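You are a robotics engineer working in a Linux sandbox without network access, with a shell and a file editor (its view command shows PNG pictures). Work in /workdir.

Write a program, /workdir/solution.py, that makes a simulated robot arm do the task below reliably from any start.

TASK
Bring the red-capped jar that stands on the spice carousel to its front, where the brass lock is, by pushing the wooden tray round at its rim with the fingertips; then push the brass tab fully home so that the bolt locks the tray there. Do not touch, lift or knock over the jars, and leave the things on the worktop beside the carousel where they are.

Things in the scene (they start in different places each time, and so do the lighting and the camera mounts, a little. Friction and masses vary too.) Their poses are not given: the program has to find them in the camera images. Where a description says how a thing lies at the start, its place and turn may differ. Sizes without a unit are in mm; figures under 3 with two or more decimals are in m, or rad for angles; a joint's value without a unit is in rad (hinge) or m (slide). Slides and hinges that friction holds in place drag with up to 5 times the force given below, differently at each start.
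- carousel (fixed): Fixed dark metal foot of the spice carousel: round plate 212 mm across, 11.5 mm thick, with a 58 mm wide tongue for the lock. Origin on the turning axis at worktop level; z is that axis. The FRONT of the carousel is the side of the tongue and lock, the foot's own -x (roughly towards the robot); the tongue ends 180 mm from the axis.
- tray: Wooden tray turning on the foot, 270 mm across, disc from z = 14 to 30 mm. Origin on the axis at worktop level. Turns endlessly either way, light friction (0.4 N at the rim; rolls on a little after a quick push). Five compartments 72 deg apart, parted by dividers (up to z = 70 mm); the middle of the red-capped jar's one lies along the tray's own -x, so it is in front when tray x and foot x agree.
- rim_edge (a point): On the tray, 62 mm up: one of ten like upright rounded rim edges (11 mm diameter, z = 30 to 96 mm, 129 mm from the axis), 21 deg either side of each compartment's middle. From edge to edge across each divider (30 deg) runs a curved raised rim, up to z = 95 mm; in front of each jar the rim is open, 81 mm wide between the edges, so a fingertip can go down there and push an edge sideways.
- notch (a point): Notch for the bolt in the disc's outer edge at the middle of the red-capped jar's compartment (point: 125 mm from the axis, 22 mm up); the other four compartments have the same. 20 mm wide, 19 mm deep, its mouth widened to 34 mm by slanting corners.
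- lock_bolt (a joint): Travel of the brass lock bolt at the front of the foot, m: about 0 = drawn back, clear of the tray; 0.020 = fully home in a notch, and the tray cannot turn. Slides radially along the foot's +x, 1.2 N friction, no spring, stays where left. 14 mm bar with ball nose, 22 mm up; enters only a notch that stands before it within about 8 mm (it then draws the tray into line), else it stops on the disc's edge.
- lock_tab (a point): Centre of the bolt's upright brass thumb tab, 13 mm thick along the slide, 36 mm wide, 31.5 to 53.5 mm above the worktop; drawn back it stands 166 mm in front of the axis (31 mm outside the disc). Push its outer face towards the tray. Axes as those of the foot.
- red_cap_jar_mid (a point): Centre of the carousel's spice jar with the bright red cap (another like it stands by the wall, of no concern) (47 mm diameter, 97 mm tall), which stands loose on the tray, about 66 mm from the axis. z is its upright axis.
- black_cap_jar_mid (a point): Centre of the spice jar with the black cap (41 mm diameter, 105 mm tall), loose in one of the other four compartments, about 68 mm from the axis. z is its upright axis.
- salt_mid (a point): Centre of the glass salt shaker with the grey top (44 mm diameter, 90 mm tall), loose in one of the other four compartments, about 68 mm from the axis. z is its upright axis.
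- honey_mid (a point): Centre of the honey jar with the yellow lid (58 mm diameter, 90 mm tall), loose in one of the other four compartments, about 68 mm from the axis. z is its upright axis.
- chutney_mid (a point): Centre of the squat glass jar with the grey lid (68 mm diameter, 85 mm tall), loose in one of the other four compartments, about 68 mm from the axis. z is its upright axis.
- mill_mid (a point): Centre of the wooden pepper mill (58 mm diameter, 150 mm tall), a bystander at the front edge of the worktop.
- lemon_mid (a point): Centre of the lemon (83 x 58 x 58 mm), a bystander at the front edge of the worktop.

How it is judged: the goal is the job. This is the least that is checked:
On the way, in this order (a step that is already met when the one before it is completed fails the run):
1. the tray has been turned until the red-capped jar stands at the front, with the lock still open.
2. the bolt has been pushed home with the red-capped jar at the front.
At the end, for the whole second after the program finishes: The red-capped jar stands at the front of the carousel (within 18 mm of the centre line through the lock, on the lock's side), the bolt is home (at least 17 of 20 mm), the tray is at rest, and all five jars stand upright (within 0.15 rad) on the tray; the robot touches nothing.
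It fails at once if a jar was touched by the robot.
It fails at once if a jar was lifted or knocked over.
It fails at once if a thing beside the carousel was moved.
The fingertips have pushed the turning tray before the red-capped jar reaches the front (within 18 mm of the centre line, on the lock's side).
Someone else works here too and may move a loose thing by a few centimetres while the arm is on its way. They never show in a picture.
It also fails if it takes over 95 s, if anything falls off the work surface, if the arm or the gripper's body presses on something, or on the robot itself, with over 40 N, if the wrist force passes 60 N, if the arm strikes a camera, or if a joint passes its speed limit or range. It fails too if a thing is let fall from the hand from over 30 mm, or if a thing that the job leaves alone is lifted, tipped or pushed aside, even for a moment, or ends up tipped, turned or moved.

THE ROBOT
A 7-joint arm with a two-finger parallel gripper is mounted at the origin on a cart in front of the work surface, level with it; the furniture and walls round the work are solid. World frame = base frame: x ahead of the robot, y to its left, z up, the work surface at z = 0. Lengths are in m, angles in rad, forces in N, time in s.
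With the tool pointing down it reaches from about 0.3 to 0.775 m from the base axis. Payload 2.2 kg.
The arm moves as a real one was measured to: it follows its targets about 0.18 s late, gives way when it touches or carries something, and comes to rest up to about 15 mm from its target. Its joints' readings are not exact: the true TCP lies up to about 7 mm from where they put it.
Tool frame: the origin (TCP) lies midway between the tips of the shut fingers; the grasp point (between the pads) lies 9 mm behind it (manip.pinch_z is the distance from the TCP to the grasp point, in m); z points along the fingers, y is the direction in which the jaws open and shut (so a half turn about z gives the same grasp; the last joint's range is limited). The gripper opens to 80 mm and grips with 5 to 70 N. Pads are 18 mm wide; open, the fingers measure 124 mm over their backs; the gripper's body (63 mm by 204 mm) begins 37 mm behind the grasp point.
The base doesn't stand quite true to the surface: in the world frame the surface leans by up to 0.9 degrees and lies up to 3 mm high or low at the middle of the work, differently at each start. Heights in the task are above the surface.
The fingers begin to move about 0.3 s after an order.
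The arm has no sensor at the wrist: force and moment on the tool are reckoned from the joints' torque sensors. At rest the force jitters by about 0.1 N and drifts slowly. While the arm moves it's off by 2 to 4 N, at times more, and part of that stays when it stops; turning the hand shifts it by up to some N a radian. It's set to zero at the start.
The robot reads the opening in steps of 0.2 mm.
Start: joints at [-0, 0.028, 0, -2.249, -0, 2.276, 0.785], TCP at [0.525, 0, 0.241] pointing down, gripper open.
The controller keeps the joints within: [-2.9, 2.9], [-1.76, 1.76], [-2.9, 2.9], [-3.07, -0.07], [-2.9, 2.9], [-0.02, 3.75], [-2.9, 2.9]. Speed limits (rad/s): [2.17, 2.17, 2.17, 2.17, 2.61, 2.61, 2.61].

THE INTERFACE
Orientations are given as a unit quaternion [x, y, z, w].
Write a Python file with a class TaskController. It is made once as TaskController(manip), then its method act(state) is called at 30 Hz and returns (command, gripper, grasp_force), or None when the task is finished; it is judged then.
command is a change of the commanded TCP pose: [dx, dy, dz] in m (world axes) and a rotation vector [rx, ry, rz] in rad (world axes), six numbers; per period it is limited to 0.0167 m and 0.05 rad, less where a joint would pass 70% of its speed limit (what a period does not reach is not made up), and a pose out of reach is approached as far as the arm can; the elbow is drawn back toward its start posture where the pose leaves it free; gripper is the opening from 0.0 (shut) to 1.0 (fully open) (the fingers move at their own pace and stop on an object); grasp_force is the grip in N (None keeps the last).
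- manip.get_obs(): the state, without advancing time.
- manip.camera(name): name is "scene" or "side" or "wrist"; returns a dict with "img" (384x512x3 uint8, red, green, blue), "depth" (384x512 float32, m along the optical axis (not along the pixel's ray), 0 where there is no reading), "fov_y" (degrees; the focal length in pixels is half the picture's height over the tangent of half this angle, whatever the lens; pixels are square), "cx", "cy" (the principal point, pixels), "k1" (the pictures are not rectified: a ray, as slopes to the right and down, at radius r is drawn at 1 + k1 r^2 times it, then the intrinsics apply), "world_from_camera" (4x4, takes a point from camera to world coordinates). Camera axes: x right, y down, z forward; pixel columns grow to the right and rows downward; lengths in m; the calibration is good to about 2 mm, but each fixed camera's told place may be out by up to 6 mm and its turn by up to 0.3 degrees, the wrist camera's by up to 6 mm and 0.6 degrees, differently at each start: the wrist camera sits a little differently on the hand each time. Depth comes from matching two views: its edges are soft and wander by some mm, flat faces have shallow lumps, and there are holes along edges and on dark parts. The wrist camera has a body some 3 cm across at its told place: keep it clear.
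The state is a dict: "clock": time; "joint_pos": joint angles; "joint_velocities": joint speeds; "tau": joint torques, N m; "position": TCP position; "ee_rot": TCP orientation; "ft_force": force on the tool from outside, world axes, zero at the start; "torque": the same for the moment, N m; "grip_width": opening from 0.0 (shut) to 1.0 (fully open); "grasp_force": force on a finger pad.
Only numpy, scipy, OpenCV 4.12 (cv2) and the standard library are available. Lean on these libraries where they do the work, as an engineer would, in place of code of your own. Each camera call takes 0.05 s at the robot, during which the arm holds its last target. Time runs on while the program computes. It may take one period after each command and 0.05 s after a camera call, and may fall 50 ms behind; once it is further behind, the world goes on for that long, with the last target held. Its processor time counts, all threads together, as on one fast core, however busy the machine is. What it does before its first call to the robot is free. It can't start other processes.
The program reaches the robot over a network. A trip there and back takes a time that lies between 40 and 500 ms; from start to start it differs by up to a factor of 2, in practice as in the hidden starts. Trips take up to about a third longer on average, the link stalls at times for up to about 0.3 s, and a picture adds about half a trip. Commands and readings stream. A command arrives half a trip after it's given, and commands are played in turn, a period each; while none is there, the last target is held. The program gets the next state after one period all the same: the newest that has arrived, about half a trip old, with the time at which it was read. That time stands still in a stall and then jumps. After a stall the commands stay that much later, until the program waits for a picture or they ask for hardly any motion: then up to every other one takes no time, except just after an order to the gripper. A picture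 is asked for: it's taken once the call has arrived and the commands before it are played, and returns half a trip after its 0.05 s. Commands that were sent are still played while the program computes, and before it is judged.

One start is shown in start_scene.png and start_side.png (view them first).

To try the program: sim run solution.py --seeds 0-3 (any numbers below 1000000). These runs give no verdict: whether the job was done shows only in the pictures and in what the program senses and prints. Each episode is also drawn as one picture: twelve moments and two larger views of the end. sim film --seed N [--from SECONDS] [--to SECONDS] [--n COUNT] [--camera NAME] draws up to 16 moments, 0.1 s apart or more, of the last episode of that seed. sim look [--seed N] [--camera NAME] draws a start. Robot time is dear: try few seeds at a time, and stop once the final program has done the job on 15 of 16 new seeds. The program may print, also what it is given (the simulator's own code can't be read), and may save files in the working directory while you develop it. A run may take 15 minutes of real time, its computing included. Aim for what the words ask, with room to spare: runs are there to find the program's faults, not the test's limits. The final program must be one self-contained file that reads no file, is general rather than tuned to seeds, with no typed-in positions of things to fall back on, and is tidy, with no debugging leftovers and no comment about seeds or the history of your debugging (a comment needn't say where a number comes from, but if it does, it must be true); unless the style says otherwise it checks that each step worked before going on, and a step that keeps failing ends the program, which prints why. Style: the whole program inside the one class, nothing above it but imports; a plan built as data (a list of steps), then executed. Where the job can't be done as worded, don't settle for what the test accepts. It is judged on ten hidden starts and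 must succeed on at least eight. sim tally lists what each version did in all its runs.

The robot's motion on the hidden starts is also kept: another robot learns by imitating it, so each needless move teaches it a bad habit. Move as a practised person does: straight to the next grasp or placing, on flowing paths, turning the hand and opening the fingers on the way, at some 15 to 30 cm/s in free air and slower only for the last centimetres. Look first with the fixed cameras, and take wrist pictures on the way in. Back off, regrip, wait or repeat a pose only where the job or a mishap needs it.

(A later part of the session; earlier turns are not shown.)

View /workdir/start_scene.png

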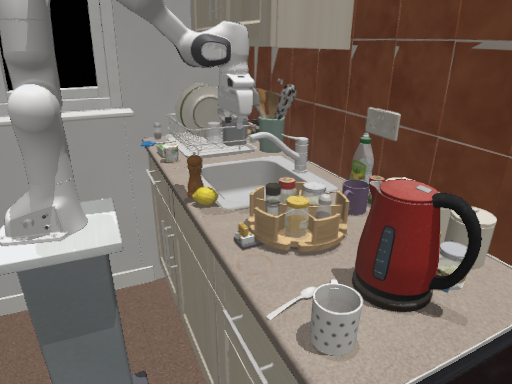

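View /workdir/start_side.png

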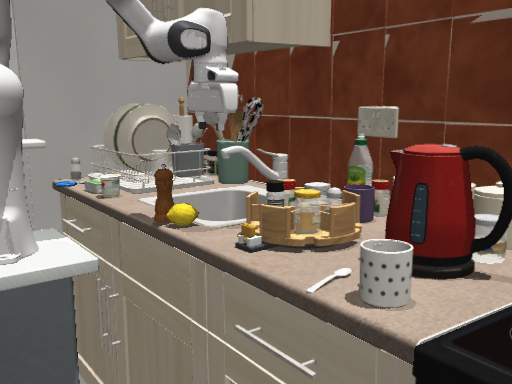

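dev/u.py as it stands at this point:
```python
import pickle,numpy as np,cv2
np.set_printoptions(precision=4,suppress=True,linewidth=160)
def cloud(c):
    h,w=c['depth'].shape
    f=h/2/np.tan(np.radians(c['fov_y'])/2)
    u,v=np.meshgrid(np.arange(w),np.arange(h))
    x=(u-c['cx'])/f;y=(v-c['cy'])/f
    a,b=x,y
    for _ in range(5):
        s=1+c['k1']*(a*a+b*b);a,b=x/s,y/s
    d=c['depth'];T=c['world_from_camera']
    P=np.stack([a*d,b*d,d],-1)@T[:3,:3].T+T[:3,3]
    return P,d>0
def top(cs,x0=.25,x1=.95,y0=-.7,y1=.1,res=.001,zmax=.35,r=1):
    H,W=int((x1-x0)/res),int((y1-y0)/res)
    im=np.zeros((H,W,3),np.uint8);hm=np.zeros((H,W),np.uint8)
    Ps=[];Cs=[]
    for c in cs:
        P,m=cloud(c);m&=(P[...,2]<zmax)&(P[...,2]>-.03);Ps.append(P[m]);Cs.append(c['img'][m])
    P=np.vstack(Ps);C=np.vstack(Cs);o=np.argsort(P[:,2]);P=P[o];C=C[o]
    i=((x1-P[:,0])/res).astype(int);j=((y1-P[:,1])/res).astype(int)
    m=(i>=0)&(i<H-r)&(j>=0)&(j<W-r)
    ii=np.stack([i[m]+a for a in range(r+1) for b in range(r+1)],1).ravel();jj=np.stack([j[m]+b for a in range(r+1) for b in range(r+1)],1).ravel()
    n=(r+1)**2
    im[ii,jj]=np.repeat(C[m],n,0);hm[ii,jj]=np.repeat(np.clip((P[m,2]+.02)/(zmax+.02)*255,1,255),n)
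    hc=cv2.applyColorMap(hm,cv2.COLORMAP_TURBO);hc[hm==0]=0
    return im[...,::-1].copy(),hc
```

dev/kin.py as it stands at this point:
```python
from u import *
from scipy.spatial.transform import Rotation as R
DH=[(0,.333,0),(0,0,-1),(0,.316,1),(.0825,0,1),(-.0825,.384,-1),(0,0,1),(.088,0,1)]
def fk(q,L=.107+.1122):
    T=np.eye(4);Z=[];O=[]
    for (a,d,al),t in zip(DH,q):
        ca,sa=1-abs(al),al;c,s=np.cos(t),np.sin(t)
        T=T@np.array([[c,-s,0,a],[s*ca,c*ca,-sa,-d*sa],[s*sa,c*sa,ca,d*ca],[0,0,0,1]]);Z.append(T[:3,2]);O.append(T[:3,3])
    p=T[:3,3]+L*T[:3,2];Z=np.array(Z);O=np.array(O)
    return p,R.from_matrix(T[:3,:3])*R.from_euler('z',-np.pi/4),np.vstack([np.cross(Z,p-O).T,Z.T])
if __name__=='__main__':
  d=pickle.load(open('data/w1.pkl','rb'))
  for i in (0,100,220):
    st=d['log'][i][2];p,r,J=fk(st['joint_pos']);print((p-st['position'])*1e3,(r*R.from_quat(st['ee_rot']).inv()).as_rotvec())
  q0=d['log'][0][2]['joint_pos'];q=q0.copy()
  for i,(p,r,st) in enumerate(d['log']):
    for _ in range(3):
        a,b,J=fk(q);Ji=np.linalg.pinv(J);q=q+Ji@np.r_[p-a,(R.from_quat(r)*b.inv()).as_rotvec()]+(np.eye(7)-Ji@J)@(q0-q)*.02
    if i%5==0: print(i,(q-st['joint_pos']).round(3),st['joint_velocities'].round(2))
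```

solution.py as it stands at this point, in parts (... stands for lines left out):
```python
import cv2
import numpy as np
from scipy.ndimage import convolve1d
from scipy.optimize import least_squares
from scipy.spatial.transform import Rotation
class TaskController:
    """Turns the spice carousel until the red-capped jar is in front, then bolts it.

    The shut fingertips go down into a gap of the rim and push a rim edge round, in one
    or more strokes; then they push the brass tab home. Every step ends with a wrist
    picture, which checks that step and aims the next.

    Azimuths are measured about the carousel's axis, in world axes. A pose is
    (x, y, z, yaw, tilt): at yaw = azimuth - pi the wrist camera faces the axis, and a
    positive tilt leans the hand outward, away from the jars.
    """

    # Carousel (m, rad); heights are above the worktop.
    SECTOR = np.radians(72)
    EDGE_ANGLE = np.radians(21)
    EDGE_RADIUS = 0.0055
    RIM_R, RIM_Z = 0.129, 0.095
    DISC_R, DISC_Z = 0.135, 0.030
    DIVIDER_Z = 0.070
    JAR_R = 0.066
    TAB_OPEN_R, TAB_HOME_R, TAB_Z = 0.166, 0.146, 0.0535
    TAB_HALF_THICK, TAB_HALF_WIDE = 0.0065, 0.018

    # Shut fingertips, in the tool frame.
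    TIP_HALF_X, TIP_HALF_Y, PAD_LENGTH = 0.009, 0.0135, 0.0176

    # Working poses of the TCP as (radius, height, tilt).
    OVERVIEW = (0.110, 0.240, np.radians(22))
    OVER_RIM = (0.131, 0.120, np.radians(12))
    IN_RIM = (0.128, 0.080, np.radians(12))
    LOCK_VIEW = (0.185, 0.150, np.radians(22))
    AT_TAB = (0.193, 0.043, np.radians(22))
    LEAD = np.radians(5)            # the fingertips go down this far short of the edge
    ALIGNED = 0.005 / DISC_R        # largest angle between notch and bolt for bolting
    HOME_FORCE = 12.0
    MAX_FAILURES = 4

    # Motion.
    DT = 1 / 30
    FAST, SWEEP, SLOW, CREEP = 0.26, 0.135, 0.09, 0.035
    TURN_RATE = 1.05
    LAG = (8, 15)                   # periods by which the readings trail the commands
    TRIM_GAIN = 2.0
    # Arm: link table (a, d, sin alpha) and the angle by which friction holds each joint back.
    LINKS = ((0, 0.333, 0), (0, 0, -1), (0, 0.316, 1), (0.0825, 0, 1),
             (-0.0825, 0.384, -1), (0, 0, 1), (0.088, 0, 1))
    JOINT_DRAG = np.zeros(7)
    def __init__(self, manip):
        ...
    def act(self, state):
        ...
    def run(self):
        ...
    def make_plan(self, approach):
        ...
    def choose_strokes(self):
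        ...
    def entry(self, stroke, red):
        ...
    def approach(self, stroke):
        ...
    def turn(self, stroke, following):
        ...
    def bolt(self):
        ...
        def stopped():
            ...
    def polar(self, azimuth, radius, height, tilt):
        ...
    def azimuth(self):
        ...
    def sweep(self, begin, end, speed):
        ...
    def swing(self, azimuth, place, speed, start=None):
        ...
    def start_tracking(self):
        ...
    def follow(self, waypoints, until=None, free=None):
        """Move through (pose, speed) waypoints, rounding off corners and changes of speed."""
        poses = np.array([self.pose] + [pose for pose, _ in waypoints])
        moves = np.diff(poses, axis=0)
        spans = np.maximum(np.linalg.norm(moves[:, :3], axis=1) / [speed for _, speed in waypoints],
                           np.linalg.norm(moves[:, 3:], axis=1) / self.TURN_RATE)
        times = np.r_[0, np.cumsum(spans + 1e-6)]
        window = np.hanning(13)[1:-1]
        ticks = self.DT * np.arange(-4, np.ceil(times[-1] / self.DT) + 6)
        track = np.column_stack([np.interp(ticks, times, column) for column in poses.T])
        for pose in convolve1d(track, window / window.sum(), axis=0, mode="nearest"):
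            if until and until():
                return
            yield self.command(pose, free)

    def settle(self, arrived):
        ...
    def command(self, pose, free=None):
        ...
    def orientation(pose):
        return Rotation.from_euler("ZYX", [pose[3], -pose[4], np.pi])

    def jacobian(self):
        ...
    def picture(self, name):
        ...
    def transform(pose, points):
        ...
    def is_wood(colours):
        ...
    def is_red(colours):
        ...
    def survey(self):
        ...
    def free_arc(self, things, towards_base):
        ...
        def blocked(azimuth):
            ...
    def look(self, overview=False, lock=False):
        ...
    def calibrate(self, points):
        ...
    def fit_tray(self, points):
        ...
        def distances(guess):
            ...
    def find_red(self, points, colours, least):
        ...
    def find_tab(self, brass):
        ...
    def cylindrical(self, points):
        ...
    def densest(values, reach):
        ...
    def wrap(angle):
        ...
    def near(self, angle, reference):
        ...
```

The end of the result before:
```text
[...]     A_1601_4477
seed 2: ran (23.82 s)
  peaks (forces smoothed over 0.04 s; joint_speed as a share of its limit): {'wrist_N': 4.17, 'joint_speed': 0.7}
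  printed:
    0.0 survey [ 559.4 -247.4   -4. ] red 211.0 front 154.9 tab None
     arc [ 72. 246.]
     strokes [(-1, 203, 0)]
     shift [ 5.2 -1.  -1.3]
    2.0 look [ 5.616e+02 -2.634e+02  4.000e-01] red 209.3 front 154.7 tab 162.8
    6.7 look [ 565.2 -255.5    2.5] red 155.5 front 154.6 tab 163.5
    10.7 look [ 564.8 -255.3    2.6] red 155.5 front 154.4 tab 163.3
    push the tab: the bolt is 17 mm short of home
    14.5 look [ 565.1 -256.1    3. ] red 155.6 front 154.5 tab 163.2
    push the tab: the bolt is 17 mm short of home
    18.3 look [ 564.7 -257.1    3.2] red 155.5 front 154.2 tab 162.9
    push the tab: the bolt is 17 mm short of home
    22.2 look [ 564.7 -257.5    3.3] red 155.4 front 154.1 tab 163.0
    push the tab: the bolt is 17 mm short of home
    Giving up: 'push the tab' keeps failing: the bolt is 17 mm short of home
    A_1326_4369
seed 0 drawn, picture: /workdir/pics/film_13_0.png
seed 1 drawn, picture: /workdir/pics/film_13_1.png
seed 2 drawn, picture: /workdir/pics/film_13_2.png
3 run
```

```bash
cd /workdir; cat > dev/tr.py <<'E'
import sys
from u import *
d=pickle.load(open(sys.argv[1],'rb'));a,b,st=map(int,sys.argv[2:5])
print([l[0] for l in d['looks']])
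def pol(p,c): 
    x,y,z=p-c;return '%6.1f %6.1f %6.1f'%(np.degrees(np.arctan2(y,x))%360,np.hypot(x,y)*1e3,z*1e3)
for i in range(a,min(b,len(d['log'])),st):
    l=d['log'][i];s=l['st'];print(i,'%.2f'%s['clock'],'ref',pol(l['pose'][:3],l['c']),'act',pol(s['position'],l['c']),'trim',(l['trim']*1e3).round(1),'F',s['ft_force'].round(1),'q7 %.2f %.2f'%(s['joint_pos'][6],abs(s['joint_velocities']).max()))
E
python dev/tr.py data/A_1385_4347.pkl 30 330 5; python dev/tr.py data/A_1326_4369.pkl 30 330 5
```

View /workdir/pics/film_13_0.png

```text
[45, 232, 316, 401, 486]
30 1.44 ref  103.5  163.4  239.8 act   96.3  219.1  236.7 trim [-9.8  1.1  2.1] F [ 5.  -1.   0.2] q7 1.18 0.98
35 1.62 ref  108.7  131.8  239.9 act  100.5  185.7  238.4 trim [-11.    1.1   2.8] F [ 5.6 -2.8 -0.1] q7 1.36 1.12
40 1.78 ref  113.7  112.0  240.0 act  105.9  155.1  240.0 trim [-10.5   1.1   2.9] F [ 4.5 -2.8  1.1] q7 1.56 1.22
45 1.94 ref  120.2  110.0  234.7 act  118.2  130.4  236.8 trim [-8.4  0.8  2.4] F [ 5.8 -3.7 -0.6] q7 1.74 0.99
50 2.28 ref  117.2  111.5  225.8 act  124.9  119.3  237.8 trim [-4.   1.   1.4] F [ 4.3 -3.6 -1.3] q7 1.89 0.09
55 2.45 ref  115.1  118.1  190.2 act  123.9  120.4  236.6 trim [0.2 0.5 0.5] F [ 4.7 -5.2 -0.3] q7 1.90 0.06
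60 2.62 ref  115.8  125.8  147.9 act  120.8  123.2  223.2 trim [ 4.  -1.7  0.9] F [ 6.2 -5.   1.9] q7 1.90 0.33
65 2.78 ref  116.2  130.1  116.2 act  118.0  129.4  186.6 trim [ 7.9 -3.7  0.4] F [ 5.7 -4.9 -0.6] q7 1.90 0.57
70 2.95 ref  116.3  129.5   99.8 act  117.1  133.7  144.0 trim [10.3 -5.7 -0.1] F [ 5.7 -5.2  1. ] q7 1.86 0.56
75 3.12 ref  116.6  128.4   85.7 act  116.7  131.6  113.9 trim [11.4 -6.5 -0.3] F [ 5.6 -5.6 -1.7] q7 1.84 0.38
80 3.28 ref  119.9  127.9   80.1 act  115.6  128.1   97.1 trim [11.2 -6.5 -0.3] F [ 5.  -4.9  0.5] q7 1.84 0.24
85 3.43 ref  126.9  127.7   80.0 act  115.1  126.9   86.5 trim [10.2 -6.4 -0.3] F [ 4.4 -5.3 -1.8] q7 1.83 0.23
90 3.62 ref  136.7  127.6   80.0 act  117.6  120.4   80.8 trim [ 8.9 -5.3 -0. ] F [ 5.9 -6.3 -2.9] q7 1.74 0.76
95 3.78 ref  146.7  127.6   80.0 act  124.8  112.9   78.4 trim [ 6.7 -2.   0.1] F [ 6.1 -3.5 -0.1] q7 1.57 1.28
100 3.95 ref  156.7  127.6   80.0 act  136.3  110.9   73.7 trim [3.  2.1 1.6] F [ 3.8 -2.9 -0.7] q7 1.33 1.57
105 4.12 ref  166.8  127.6   80.0 act  147.5  114.2   72.3 trim [-0.9  5.2  4.1] F [ 7.  -2.2 -1.5] q7 1.06 1.63
110 4.28 ref  176.8  127.6   80.0 act  156.0  115.3   76.1 trim [-4.7  7.1  5.9] F [ 5.5  0.5 -3. ] q7 0.80 1.62
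115 4.45 ref  186.8  127.6   80.0 act  165.8  117.7   82.6 trim [-8.1  8.3  6. ] F [13.7 -2.7 -7.8] q7 0.51 1.62
120 4.62 ref  196.9  127.6   80.0 act  173.9  119.5   87.9 trim [-11.    8.7   4. ] F [ 9.4 -0.2 -5.7] q7 0.25 1.53
125 4.77 ref  206.9  127.6   80.0 act  182.2  121.9   91.0 trim [-13.2   8.7   0.7] F [ 8.8  1.4 -4.1] q7 0.03 1.36
130 4.95 ref  216.9  127.6   80.0 act  191.6  131.6   91.4 trim [-13.5   8.7  -3.1] F [-1.7  2.2  0.9] q7 -0.20 1.27
135 5.12 ref  226.8  127.6   80.0 act  199.7  136.7   90.7 trim [-11.    9.5  -6.8] F [-6.4  0.7  3.1] q7 -0.40 1.12
140 5.28 ref  233.4  127.9   80.0 act  208.3  136.8   90.5 trim [ -8.2  10.8 -10.3] F [-10.2  -1.4   2.7] q7 -0.58 0.97
145 5.44 ref  235.8  128.0   80.0 act  217.3  136.8   90.1 trim [ -5.6  12.5 -13.7] F [-10.8  -5.5   6. ] q7 -0.72 0.76
150 5.62 ref  236.4  128.0   80.0 act  225.7  135.9   89.5 trim [ -3.4  14.3 -16.9] F [-13.2  -5.9   8.4] q7 -0.82 0.40
155 5.78 ref  236.4  128.0   80.0 act  230.4  135.3   89.2 trim [ -0.3  15.  -20. ] F [-12.8  -6.1  10.7] q7 -0.86 0.18
160 5.95 ref  236.4  128.0   80.0 act  232.5  135.2   89.2 trim [  3.2  15.5 -20. ] F [-12.4  -8.   11.7] q7 -0.88 0.16
165 6.11 ref  236.4  128.0   80.0 act  233.7  134.9   89.3 trim [  6.4  16.  -20. ] F [-14.1  -5.9  11.5] q7 -0.89 0.15
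170 6.28 ref  236.4  128.0   80.0 act  234.9  134.6   89.4 trim [  9.  17. -20.] F [-13.7  -8.   11.3] q7 -0.90 0.14
175 6.45 ref  236.4  128.0   80.0 act  235.9  134.3   89.4 trim [ 10.8  18.4 -20. ] F [-14.2  -8.4  13.3] q7 -0.91 0.13
180 6.62 ref  235.9  128.5   87.5 act  236.8  134.0   89.5 trim [ 11.9  20.  -20. ] F [-15.6  -9.   14.2] q7 -0.92 0.11
185 6.78 ref  232.1  131.7  114.4 act  237.5  133.8   89.6 trim [ 12.5  20.  -20. ] F [-16.6  -9.4  13. ] q7 -0.93 0.11
190 6.94 ref  223.2  137.5  123.9 act  237.6  130.3   90.8 trim [ 12.1  20.  -20. ] F [-10.3  -4.6   1.5] q7 -0.93 0.35
195 7.12 ref  213.3  144.0  127.5 act  234.4  112.3   93.6 trim [  9.9  17.7 -20. ] F [-6.1  0.1 -0.4] q7 -0.91 0.49
200 7.28 ref  203.3  150.6  131.2 act  225.5  110.0   99.0 trim [  8.2  10.2 -17.6] F [-4.8 -1.6 -0.4] q7 -0.84 0.69
205 7.43 ref  193.4  157.1  134.8 act  215.9  117.6  103.0 trim [  5.6   2.3 -10.6] F [-3.4 -2.5 -1.2] q7 -0.77 0.75
210 7.62 ref  183.4  163.6  138.4 act  205.3  129.6  110.0 trim [ 1.6 -3.5 -3.7] F [-2.2  0.4 -1.2] q7 -0.68 0.71
215 7.78 ref  173.5  170.2  142.1 act  197.1  141.5  119.5 trim [-2.  -7.1  1.5] F [-2.3  1.9 -0.8] q7 -0.60 0.71
220 7.95 ref  163.5  176.7  145.7 act  187.5  151.7  130.7 trim [-4.9 -8.9  4.4] F [-3.2 -0.3  0.7] q7 -0.49 0.72
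225 8.12 ref  154.6  182.8  149.0 act  176.9  158.0  139.3 trim [-7.8 -9.8  5.4] F [-0.4 -1.6 -0.2] q7 -0.34 1.05
230 8.28 ref  151.9  185.0  150.0 act  165.7  165.0  145.4 trim [-11.1 -10.    5.4] F [1.3 0.2 0.6] q7 -0.12 1.49
235 8.62 ref  150.4  180.0  150.3 act  154.4  179.9  152.2 trim [-12.4  -9.8   4.9] F [ 2.7 -2.4 -1.1] q7 0.21 0.22
240 8.78 ref  144.8  163.9  140.5 act  155.0  182.1  152.5 trim [-11.5  -9.8   4.2] F [ 3.2 -1.6 -0.4] q7 0.23 0.36
245 8.95 ref  136.1  142.3  126.8 act  154.1  178.1  154.2 trim [-10.5  -6.8   3.5] F [ 0.6 -3.1 -0.1] q7 0.41 1.57
250 9.12 ref  131.4  131.0  112.4 act  151.6  175.9  152.2 trim [-11.2  -4.2   2.7] F [ 2.2 -1.6  0.4] q7 0.71 1.80
255 9.29 ref  131.1  129.3   97.5 act  148.0  172.0  145.5 trim [-9.4 -3.   1.5] F [ 5.4 -2.2 -0.3] q7 0.99 1.50
260 9.45 ref  131.7  128.3   84.1 act  146.6  165.7  135.0 trim [-0.7 -1.  -0.9] F [ 3.2 -2.2  0.4] q7 1.17 0.81
265 9.62 ref  135.6  127.9   80.0 act  146.4  161.9  117.7 trim [14.4  1.7 -3.3] F [ 4.2 -2.  -0.2] q7 1.29 0.46
270 9.78 ref  143.2  127.7   80.0 act  145.1  157.2  104.9 trim [20.   4.4 -5.4] F [ 2.9 -3.9 -0.2] q7 1.32 0.30
275 9.96 ref  153.0  127.6   80.0 act  143.1  148.9   96.7 trim [ 20.    4.4 -10.9] F [ 3.  -4.2  0.2] q7 1.28 0.62
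280 10.12 ref  160.6  127.9   80.0 act  145.5  145.4   92.5 trim [ 20.    1.4 -15.6] F [5.9 2.3 0.2] q7 1.10 1.48
285 10.29 ref  163.5  128.0   80.0 act  154.5  146.2   87.6 trim [ 20.   -1.7 -18.8] F [ 2.6  1.7 -0.4] q7 0.84 1.56
290 10.46 ref  164.4  128.0   80.0 act  164.0  147.8   82.2 trim [ 20.   -3.4 -20. ] F [ 1.6  1.2 -2. ] q7 0.63 0.96
295 10.62 ref  164.3  128.1   81.7 act  168.7  147.1   78.7 trim [ 20.   -2.3 -19.9] F [0.3 0.3 0.4] q7 0.51 0.51
300 10.79 ref  162.5  131.7  104.9 act  169.7  144.3   77.3 trim [ 20.    0.4 -19.1] F [-0.6  0.5  0.7] q7 0.45 0.22
305 10.96 ref  157.3  154.3  132.7 act  168.5  141.6   78.7 trim [ 20.    3.  -18.4] F [-2.8  0.1 -3.7] q7 0.42 0.34
310 11.12 ref  152.6  180.4  147.5 act  165.9  139.9   90.6 trim [ 20.    4.2 -18.3] F [-0.7 -1.  -2.1] q7 0.39 1.03
315 11.29 ref  151.9  185.0  150.0 act  160.8  137.0  124.0 trim [ 19.8   5.  -18.4] F [ 0.2 -1.6  0.3] q7 0.35 1.45
320 11.68 ref  150.5  180.3  148.4 act  155.5  169.6  138.5 trim [ 19.7   5.  -18.5] F [ 1.4 -0.9 -0.6] q7 0.34 0.22
325 11.84 ref  143.0  161.8  137.9 act  156.0  172.5  136.9 trim [ 19.8   6.8 -16.3] F [ 3.5 -1.3  0.5] q7 0.34 0.21
[45, 180, 290, 399, 508, 617]
30 1.50 ref  161.8   89.0  241.5 act  123.9  113.6  241.1 trim [-10.6   2.6   2.5] F [ 0.1 -0.3  0.1] q7 0.21 1.32
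35 1.68 ref  188.5   95.2  240.6 act  146.7   95.2  242.0 trim [-11.2   3.1   2.7] F [-0.8  0.5  0.2] q7 -0.03 1.46
40 1.83 ref  202.2  108.4  240.1 act  171.1   96.0  243.0 trim [-9.8  2.9  2.4] F [ 1.3 -0.8 -1.2] q7 -0.27 1.49
45 2.00 ref  195.1  106.7  235.5 act  182.0  113.9  239.0 trim [-5.7  1.9  1.5] F [-0.7  0.2  0.5] q7 -0.49 1.06
50 2.35 ref  199.2  108.0  228.3 act  191.6  118.8  238.0 trim [-0.5  1.9  0.5] F [-1.4  0.2  1.7] q7 -0.62 0.06
55 2.50 ref  202.8  115.3  194.9 act  191.8  114.4  236.8 trim [ 3.2  1.1 -0. ] F [-0.5  0.1 -1.3] q7 -0.63 0.13
60 2.68 ref  202.2  124.1  152.7 act  195.5  113.6  223.8 trim [5.5 0.2 0.9] F [ 0.1 -0.8  4.4] q7 -0.63 0.37
65 2.85 ref  201.8  129.9  118.8 act  198.2  118.7  190.2 trim [ 7.8 -2.4  1.2] F [-1.  -0.5  0.4] q7 -0.64 0.54
70 3.02 ref  201.8  129.6  101.6 act  198.8  124.1  147.6 trim [ 8.9 -4.8  1.3] F [ 0.4 -1.   1.8] q7 -0.64 0.55
75 3.18 ref  201.6  128.5   87.1 act  199.8  126.4  115.6 trim [ 8.7 -7.   1.4] F [ 0.8 -1.   1.5] q7 -0.64 0.37
80 3.35 ref  198.8  127.9   80.3 act  201.4  126.0   98.7 trim [ 7.9 -8.2  1.3] F [ 2.4 -0.6  0.9] q7 -0.64 0.21
85 3.51 ref  192.2  127.7   80.0 act  202.2  126.4   88.6 trim [ 7.  -8.4  1.3] F [ 0.2 -2.8  0.7] q7 -0.64 0.17
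90 3.68 ref  182.6  127.6   80.0 act  202.0  124.3   83.2 trim [ 5.9 -8.2  1.4] F [-0.1 -2.5  1.1] q7 -0.60 0.50
95 3.84 ref  172.6  127.6   80.0 act  198.3  121.6   78.6 trim [ 4.1 -8.6  1.7] F [-0.2 -1.   1.4] q7 -0.48 0.97
100 4.01 ref  162.5  127.6   80.0 act  189.9  118.2   75.9 trim [ 1.4 -9.2  2.8] F [-2.4 -3.9  2.6] q7 -0.30 1.27
105 4.17 ref  152.6  127.6   80.0 act  177.6  116.9   76.0 trim [-2.1 -9.4  4.2] F [-3.9 -2.9  2.6] q7 -0.07 1.46
110 4.34 ref  145.6  127.9   80.0 act  165.5  117.5   76.8 trim [-5.5 -8.8  5.4] F [-0.6 -1.4  1.1] q7 0.20 1.72
115 4.52 ref  142.9  128.0   80.0 act  154.3  119.1   78.2 trim [-8.4 -7.7  6.3] F [-1.6 -1.4  2.4] q7 0.49 1.45
120 4.67 ref  142.2  128.0   80.0 act  147.9  122.2   79.4 trim [-10.4  -6.6   6.6] F [-1.  -1.7 -0.1] q7 0.66 0.86
125 4.73 ref  142.2  128.0   80.0 act  146.6  123.5   79.6 trim [-11.6  -5.6   6.8] F [ 0.9 -1.1  0.2] q7 0.71 0.65
130 5.02 ref  142.2  128.0   80.0 act  146.6  126.0   79.8 trim [-11.2  -3.5   6.9] F [ 0.3 -0.4 -0.5] q7 0.81 0.09
135 5.18 ref  142.2  128.0   80.0 act  146.7  126.8   80.3 trim [-9.7 -0.6  6.8] F [ 0.3 -1.9 -0.1] q7 0.82 0.12
140 5.33 ref  142.2  128.0   80.0 act  146.3  128.0   80.6 trim [-8.   2.1  6.7] F [-0.9 -2.1  0.5] q7 0.84 0.15
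145 5.51 ref  142.2  128.0   80.0 act  145.6  128.8   81.0 trim [-6.2  4.3  6.4] F [-2.4 -2.7  0.7] q7 0.87 0.15
150 5.67 ref  142.2  128.0   80.0 act  144.5  129.1   81.1 trim [-4.7  5.8  6. ] F [-1.4 -2.6  1.1] q7 0.89 0.15
155 5.85 ref  142.2  128.0   80.0 act  142.9  129.6   81.0 trim [-3.7  6.3  5.7] F [-1.5 -3.3  2.1] q7 0.92 0.13
160 5.99 ref  142.4  128.3   83.9 act  142.0  130.1   80.8 trim [-3.1  6.   5.4] F [-2.1 -2.2  1.8] q7 0.93 0.11
165 6.17 ref  144.9  134.3  111.6 act  141.2  130.4   80.5 trim [-2.8  5.1  5.2] F [-1.1 -1.7  1.3] q7 0.95 0.10
170 6.34 ref  150.5  160.8  136.6 act  141.0  130.2   80.8 trim [-2.8  4.   5.1] F [-0.3 -2.3 -0.4] q7 0.97 0.16
175 6.51 ref  154.3  182.8  148.8 act  140.8  127.0   90.2 trim [-3.5  3.   5. ] F [-1.7 -2.9 -1. ] q7 0.99 0.63
180 6.67 ref  157.4  185.1  147.9 act  150.2  127.8  114.9 trim [-5.1  3.7  4.4] F [ 1.6 -1.7 -0.6] q7 1.03 1.47
185 7.14 ref  155.8  187.2  139.9 act  158.6  181.9  146.6 trim [-5.   6.   4.3] F [-0.7 -0.2  0.7] q7 1.15 0.08
190 7.32 ref  154.6  192.4  104.4 act  156.4  183.8  146.0 trim [-5.   6.3  4.5] F [-2.2 -2.5  0.7] q7 1.18 0.46
195 7.47 ref  154.6  193.0   68.7 act  153.9  189.2  140.9 trim [-5.6  5.1  4. ] F [-1.1 -1.1  1. ] q7 1.33 1.59
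200 7.65 ref  154.6  193.0   51.0 act  152.9  199.1  128.3 trim [-4.6  2.1  3.2] F [-1.5 -1.3 -0.7] q7 1.59 1.82
205 7.82 ref  154.6  193.0   43.4 act  153.6  202.2  117.0 trim [-2.4 -0.9  1.6] F [-1.8 -0.7  0.3] q7 1.85 1.27
210 7.97 ref  154.6  192.9   43.0 act  154.1  200.8  106.4 trim [-1.  -2.3 -8. ] F [-0.5 -2.4  1.3] q7 1.92 0.73
215 8.14 ref  154.6  190.4   43.0 act  153.4  195.2   95.9 trim [ -1.5  -3.2 -20. ] F [-2.  -1.3  1. ] q7 1.91 0.63
220 8.31 ref  154.6  184.8   43.0 act  153.1  190.0   86.0 trim [ -2.2  -4.7 -20. ] F [-0.7 -0.9 -0.7] q7 1.84 0.67
225 8.47 ref  154.6  179.0   43.0 act  153.5  187.4   76.0 trim [ -2.7  -5.9 -20. ] F [ 0.5 -1.8  1. ] q7 1.78 0.35
230 8.64 ref  154.6  173.2   43.0 act  153.4  182.3   73.3 trim [ -3.3  -7.1 -20. ] F [-1.1 -2.8  1. ] q7 1.73 0.42
235 8.81 ref  154.6  167.3   43.0 act  154.2  175.9   71.9 trim [ -3.6  -7.8 -20. ] F [ 0.5 -3.4  0.7] q7 1.69 0.44
240 8.97 ref  154.6  161.5   43.0 act  154.8  169.6   70.4 trim [ -3.6  -7.7 -20. ] F [ 0.3 -0.2 -0.4] q7 1.64 0.42
245 9.14 ref  154.6  155.7   43.0 act  155.0  163.3   69.3 trim [ -3.4  -7.4 -20. ] F [-2.3 -3.2 -0.1] q7 1.61 0.39
250 9.31 ref  154.6  150.4   43.0 act  154.9  157.1   68.8 trim [ -3.3  -7.1 -20. ] F [-1.8 -1.7 -0.3] q7 1.57 0.35
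255 9.47 ref  154.6  148.9   43.0 act  154.7  151.0   68.8 trim [ -3.2  -7.  -20. ] F [-2.  -2.   0.8] q7 1.53 0.31
260 9.62 ref  154.6  150.2   43.3 act  154.7  146.8   69.1 trim [ -3.9  -6.6 -20. ] F [-2.6 -1.1  1.7] q7 1.50 0.23
265 9.80 ref  154.6  160.5   45.9 act  154.7  144.0   69.2 trim [ -4.9  -6.  -20. ] F [-2.3 -0.9  1.1] q7 1.46 0.19
270 9.98 ref  154.6  174.5   51.1 act  154.9  142.1   69.7 trim [ -6.8  -5.  -20. ] F [-0.9 -1.9 -0.5] q7 1.43 0.21
275 10.15 ref  154.6  181.9   77.1 act  155.9  145.2   70.1 trim [ -8.5  -3.3 -20. ] F [-0.7 -2.8 -1.4] q7 1.39 0.34
280 10.30 ref  154.6  183.8  119.5 act  155.9  156.2   72.4 trim [ -9.9  -1.3 -20. ] F [ 0.5 -1.8 -0.9] q7 1.34 0.35
285 10.48 ref  154.6  184.9  147.2 act  155.2  165.2   91.4 trim [-15.3   2.1 -20. ] F [-1.8 -1.1 -3.4] q7 1.29 0.75
290 10.65 ref  154.6  184.7  149.8 act  155.3  165.3  130.5 trim [-20.    5.2 -20. ] F [ 0.7 -0.1  0.8] q7 1.24 1.06
295 11.03 ref  154.5  187.8  137.6 act  154.1  185.6  182.3 trim [-20.    5.1 -20. ] F [-0.7 -3.6  0.7] q7 1.20 0.13
300 11.20 ref  154.4  192.7   99.2 act  154.0  191.9  178.1 trim [-18.8   3.8 -20. ] F [-0.6 -1.5  1.3] q7 1.20 0.13
305 11.38 ref  154.4  193.0   65.7 act  154.2  198.2  165.3 trim [-15.8   1.6 -20. ] F [-1.8 -2.7  2.1] q7 1.23 0.97
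310 11.53 ref  154.4  193.0   49.4 act  154.5  205.4  145.2 trim [-11.   -0.8 -20. ] F [-1.1 -0.9 -0.3] q7 1.40 1.73
315 11.70 ref  154.4  193.0   43.2 act  154.4  208.9  132.1 trim [ -5.9  -3.3 -20. ] F [-1.  -3.8  1.2] q7 1.65 1.80
320 11.87 ref  154.4  192.8   43.0 act  154.2  204.8  124.1 trim [ -4.1  -4.4 -20. ] F [-1.3 -0.7  1.3] q7 1.89 0.93
325 12.03 ref  154.4  189.4   43.0 act  154.5  197.2  118.8 trim [ -4.2  -4.5 -20. ] F [ 0.7 -2.4  0.2] q7 1.95 0.17
```

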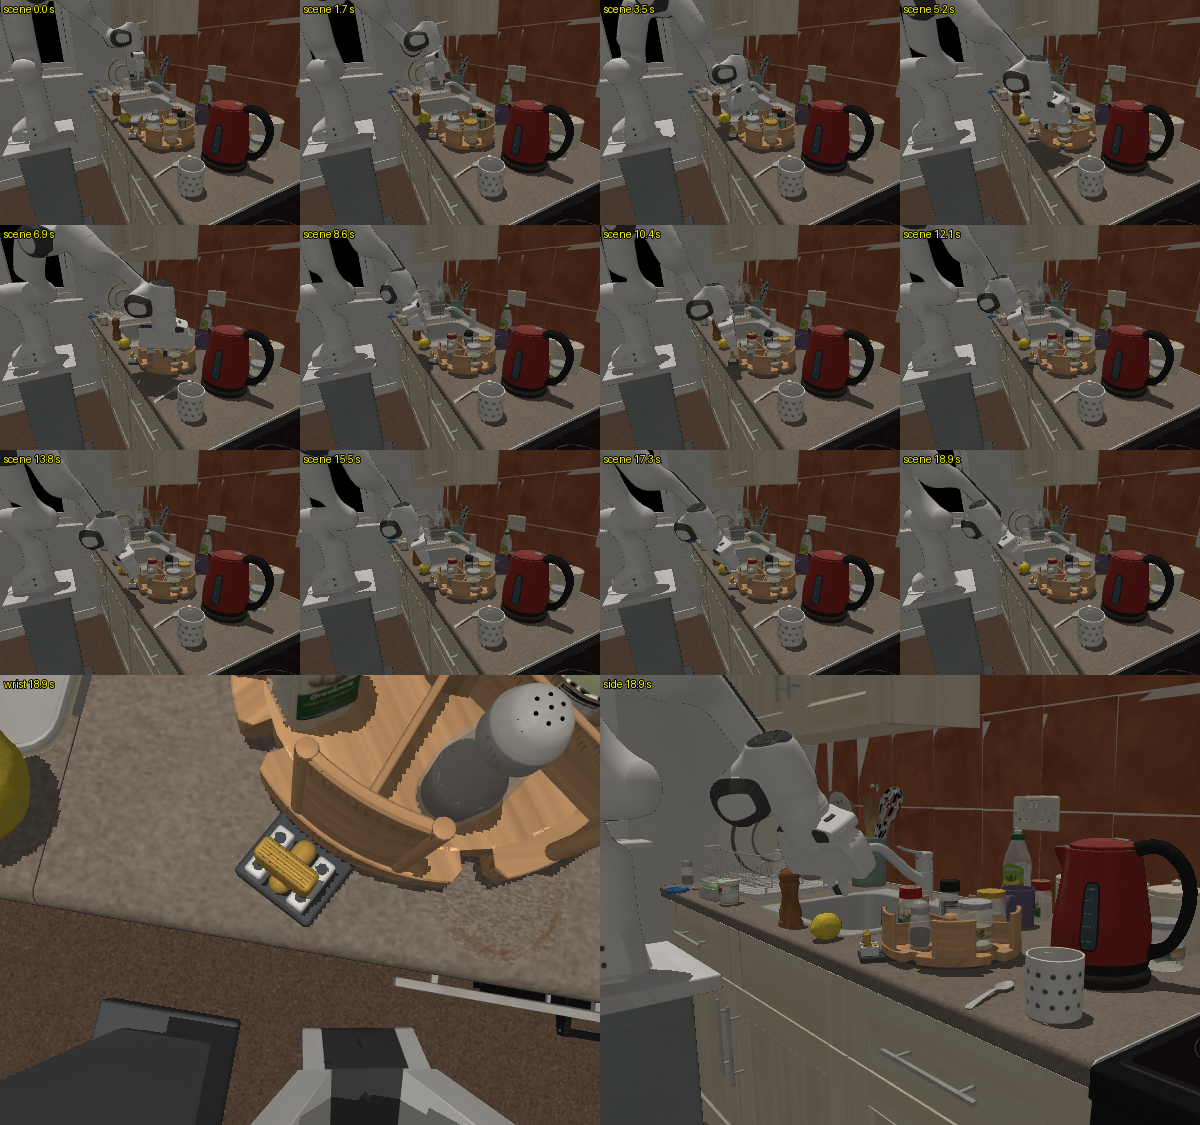

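```bash
cd /workdir; python - <<'E'
s=open('solution.py').read()
s=s.replace('''    (x, y, z, yaw, tilt): at yaw = azimuth - pi the wrist camera faces the axis, and a
    positive tilt leans the hand outward, away from the jars.''','''    (x, y, z, yaw, lean): at yaw = azimuth - pi the wrist camera is on the axis' side of the
    hand. The hand leans only towards the robot's base, which keeps the wrist joints calm.''')
a=s.index("    OVERVIEW =");b=s.index("    LEAD =")
s=s[:a]+'''    OVERVIEW = (0.085, 0.240, 0.0)
    OVER_RIM = (0.133, 0.120, 0.0)
    IN_RIM = (0.131, 0.081, 0.0)
    LOCK_VIEW = (0.170, 0.150, np.radians(17))
    AT_TAB = (0.193, 0.043, np.radians(17))
'''+s[b:]
s=s.replace("tilt","lean")
s=s.replace('''        return Rotation.from_euler("ZYX", [pose[3], -pose[4], np.pi])''','''        bearing = np.arctan2(pose[1], pose[0])
        return Rotation.from_euler("ZYZ", [bearing, np.pi - pose[4], np.pi + bearing - pose[3]])''')
s=s.replace('''        spans = np.maximum(''','''        moves[:, 3] -= np.diff(np.arctan2(poses[:, 1], poses[:, 0]))     # the last joint's share
        spans = np.maximum(''').replace("TURN_RATE = 1.05","TURN_RATE = 1.35")
open('solution.py','w').write(s)
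E
python -c "
from solution import *
print(TaskController.orientation([.5,-.3,0,.3,0]).as_matrix().round(3),TaskController.orientation([.5,0,0,0,.3]).as_matrix().round(3))"
cat > dev/ident.py <<'E'

class TaskController(TaskController):
    TRIM_GAIN=0
    def run(s):
        s.start_tracking();s.survey();R=np.radians
        yield from s.follow([(s.polar(R(100),*s.OVERVIEW),s.FAST)])
        def hold():
            for i in range(15): yield s.command(s.pose)
        s.IN_RIM=(.135,.125,0);O=(.137,.165,0)
        for a,b in((100,215),(143,200),(225,85),(160,110)):
            a,b=R(a),R(b);g=np.sign(b-a)
            yield from s.follow(s.swing(a,O,s.FAST)+[(s.polar(a,*s.IN_RIM),s.SLOW)]+s.sweep(a,a+g*.12,.07)+s.sweep(a+g*.12,b-g*.07,s.SWEEP)+s.sweep(b-g*.07,b,s.CREEP))
            yield from hold()
            yield from s.follow([(s.polar(b,*O),s.FAST)])
        yield from s.follow(s.swing(s.front,s.LOCK_VIEW,s.FAST))
        yield from s.follow([(s.polar(s.front,.2,.085,R(17)),s.SLOW),(s.polar(s.front,.17,.085,R(17)),s.CREEP)])
        yield from hold()
E
(cat solution.py; sed "s/TAG/I/" dev/tail.py; cat dev/ident.py) > dev/logged.py; sim run dev/logged.py --seeds 0-1
```

```text
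[[ 0.955  0.296  0.   ]
 [ 0.296 -0.955 -0.   ]
 [ 0.     0.    -1.   ]] [[ 0.955  0.     0.296]
 [ 0.    -1.     0.   ]
 [ 0.296  0.    -0.955]]
seed 0: ran (24.59 s)
  peaks (forces smoothed over 0.04 s; joint_speed as a share of its limit): {'wrist_N': 1.77, 'joint_speed': 0.52}
  printed:
    0.0 survey [ 541.9 -337.2    2.9] red 34.7 front 151.9 tab None
     arc [ 72. 238.]
    I_1385_4347
seed 1: ran (24.85 s)
  peaks (forces smoothed over 0.04 s; joint_speed as a share of its limit): {'wrist_N': 1.58, 'joint_speed': 0.52}
  printed:
    0.0 survey [ 555.8 -254.6   -1.1] red 337.9 front 185.3 tab None
     arc [ 72. 245.]
    I_1601_4477
seed 0 drawn, picture: /workdir/pics/film_15_0.png
seed 1 drawn, picture: /workdir/pics/film_15_1.png
2 run
```

```bash
cd /workdir; cat > dev/fit.py <<'E'
import sys;sys.path.insert(0,'.')
from kin import *
from solution import TaskController as TC
from scipy.optimize import least_squares
from scipy.signal import lfilter
D=[]
for f in sys.argv[1:]:
    L=pickle.load(open(f,'rb'))['log']
    # commanded joints
    q0=L[0]['st']['joint_pos'];q=q0.copy();Q=[]
    qm=np.array([l['st']['joint_pos'] for l in L])
    for i,l in enumerate(L):
        for _ in range(2):
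            a,b,J=fk(q);Ji=np.linalg.pinv(J);q=q+Ji@np.r_[l['p']-a,(R.from_quat(l['q'])*b.inv()).as_rotvec()]+(np.eye(7)-Ji@J)@(qm[min(i+8,len(L)-1)]-q)*.05
        Q.append(q)
    D.append((np.array(Q),qm,np.array([fk(x)[2] for x in qm]),L))
def model(x,Q,d):
    t=np.arange(len(Q));Qd=np.column_stack([np.interp(t-d,t,c) for c in Q.T])
    q=Qd[0].copy();out=[]
    for u in Qd:
        e=u-q+x[14:21];q=q+np.sign(e)*np.maximum(abs(e)-x[:7],0)/x[7:14];out.append(q)
    return np.array(out)
W=np.array([1,1,1,.15,.15,.15])*1e3
for Q,qm,J,L in D:
    def res(x): return (np.einsum('tij,tj->ti',J,model(x,Q,x[21])-qm)*W).ravel()
    r=least_squares(res,np.r_[[.008]*7,[4]*7,[0]*7,4.3],x_scale=np.r_[[.01]*7,[2]*7,[.01]*7,2],loss='soft_l1',max_nfev=40)
    print('drag',r.x[:7],'\ntau',r.x[7:14],'\nbias',r.x[14:21],'delay',r.x[21],'rms',r.fun.reshape(-1,6).std(0))
    ck=np.array([l['st']['clock'] for l in L]);print((ck-np.arange(len(ck))/30)[::20].round(2))
    print(qm.min(0),qm.max(0))
E
python dev/fit.py data/I_*
```

```text
drag [0.0011 0.0021 0.0028 0.0042 0.0145 0.0075 0.021 ] 
tau [3.5477 7.7495 2.5117 7.1288 0.587  8.2715 3.8949] 
bias [-0.011  -0.0004  0.0134 -0.0012 -0.0139  0.0004  0.0163] delay 7.00775561919301 rms [3.7167 2.5391 4.2894 0.5931 0.9944 2.1566]
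[0.   0.45 0.45 0.45 0.45 0.45 0.45 0.45 0.45 0.45 0.45 0.44 0.45 0.45 0.44 0.45 0.45 0.45 0.45 0.45 0.45 0.45 0.45 0.45 0.4  0.45 0.45 0.38 0.44 0.45 0.45
 0.43 0.44 0.44]
[-0.8159  0.0267 -0.2095 -2.7609 -0.0281  2.2379 -0.7084] [-0.0001  0.4443  0.0514 -1.9738  0.0351  3.2076  2.0585]
drag [0.0021 0.0051 0.0027 0.0054 0.0103 0.0069 0.0189] 
tau [3.8062 7.1344 3.1696 6.9056 2.8326 8.535  4.2405] 
bias [ 0.0021  0.0018  0.      0.0002 -0.0051  0.0017 -0.1188] delay 6.265953598996258 rms [3.2672 2.3103 4.113  0.5805 1.0607 3.3288]
[0.   0.44 0.44 0.43 0.43 0.43 0.43 0.42 0.44 0.44 0.43 0.43 0.44 0.43 0.43 0.43 0.43 0.43 0.44 0.44 0.43 0.43 0.44 0.43 0.44 0.44 0.43 0.43 0.44 0.43 0.44
 0.43 0.43 0.44 0.44]
[-0.682   0.0008 -0.1593 -2.7287 -0.0139  2.2647 -0.7294] [-0.0001  0.3578  0.0603 -2.1053  0.0897  3.2079  2.0758]
```

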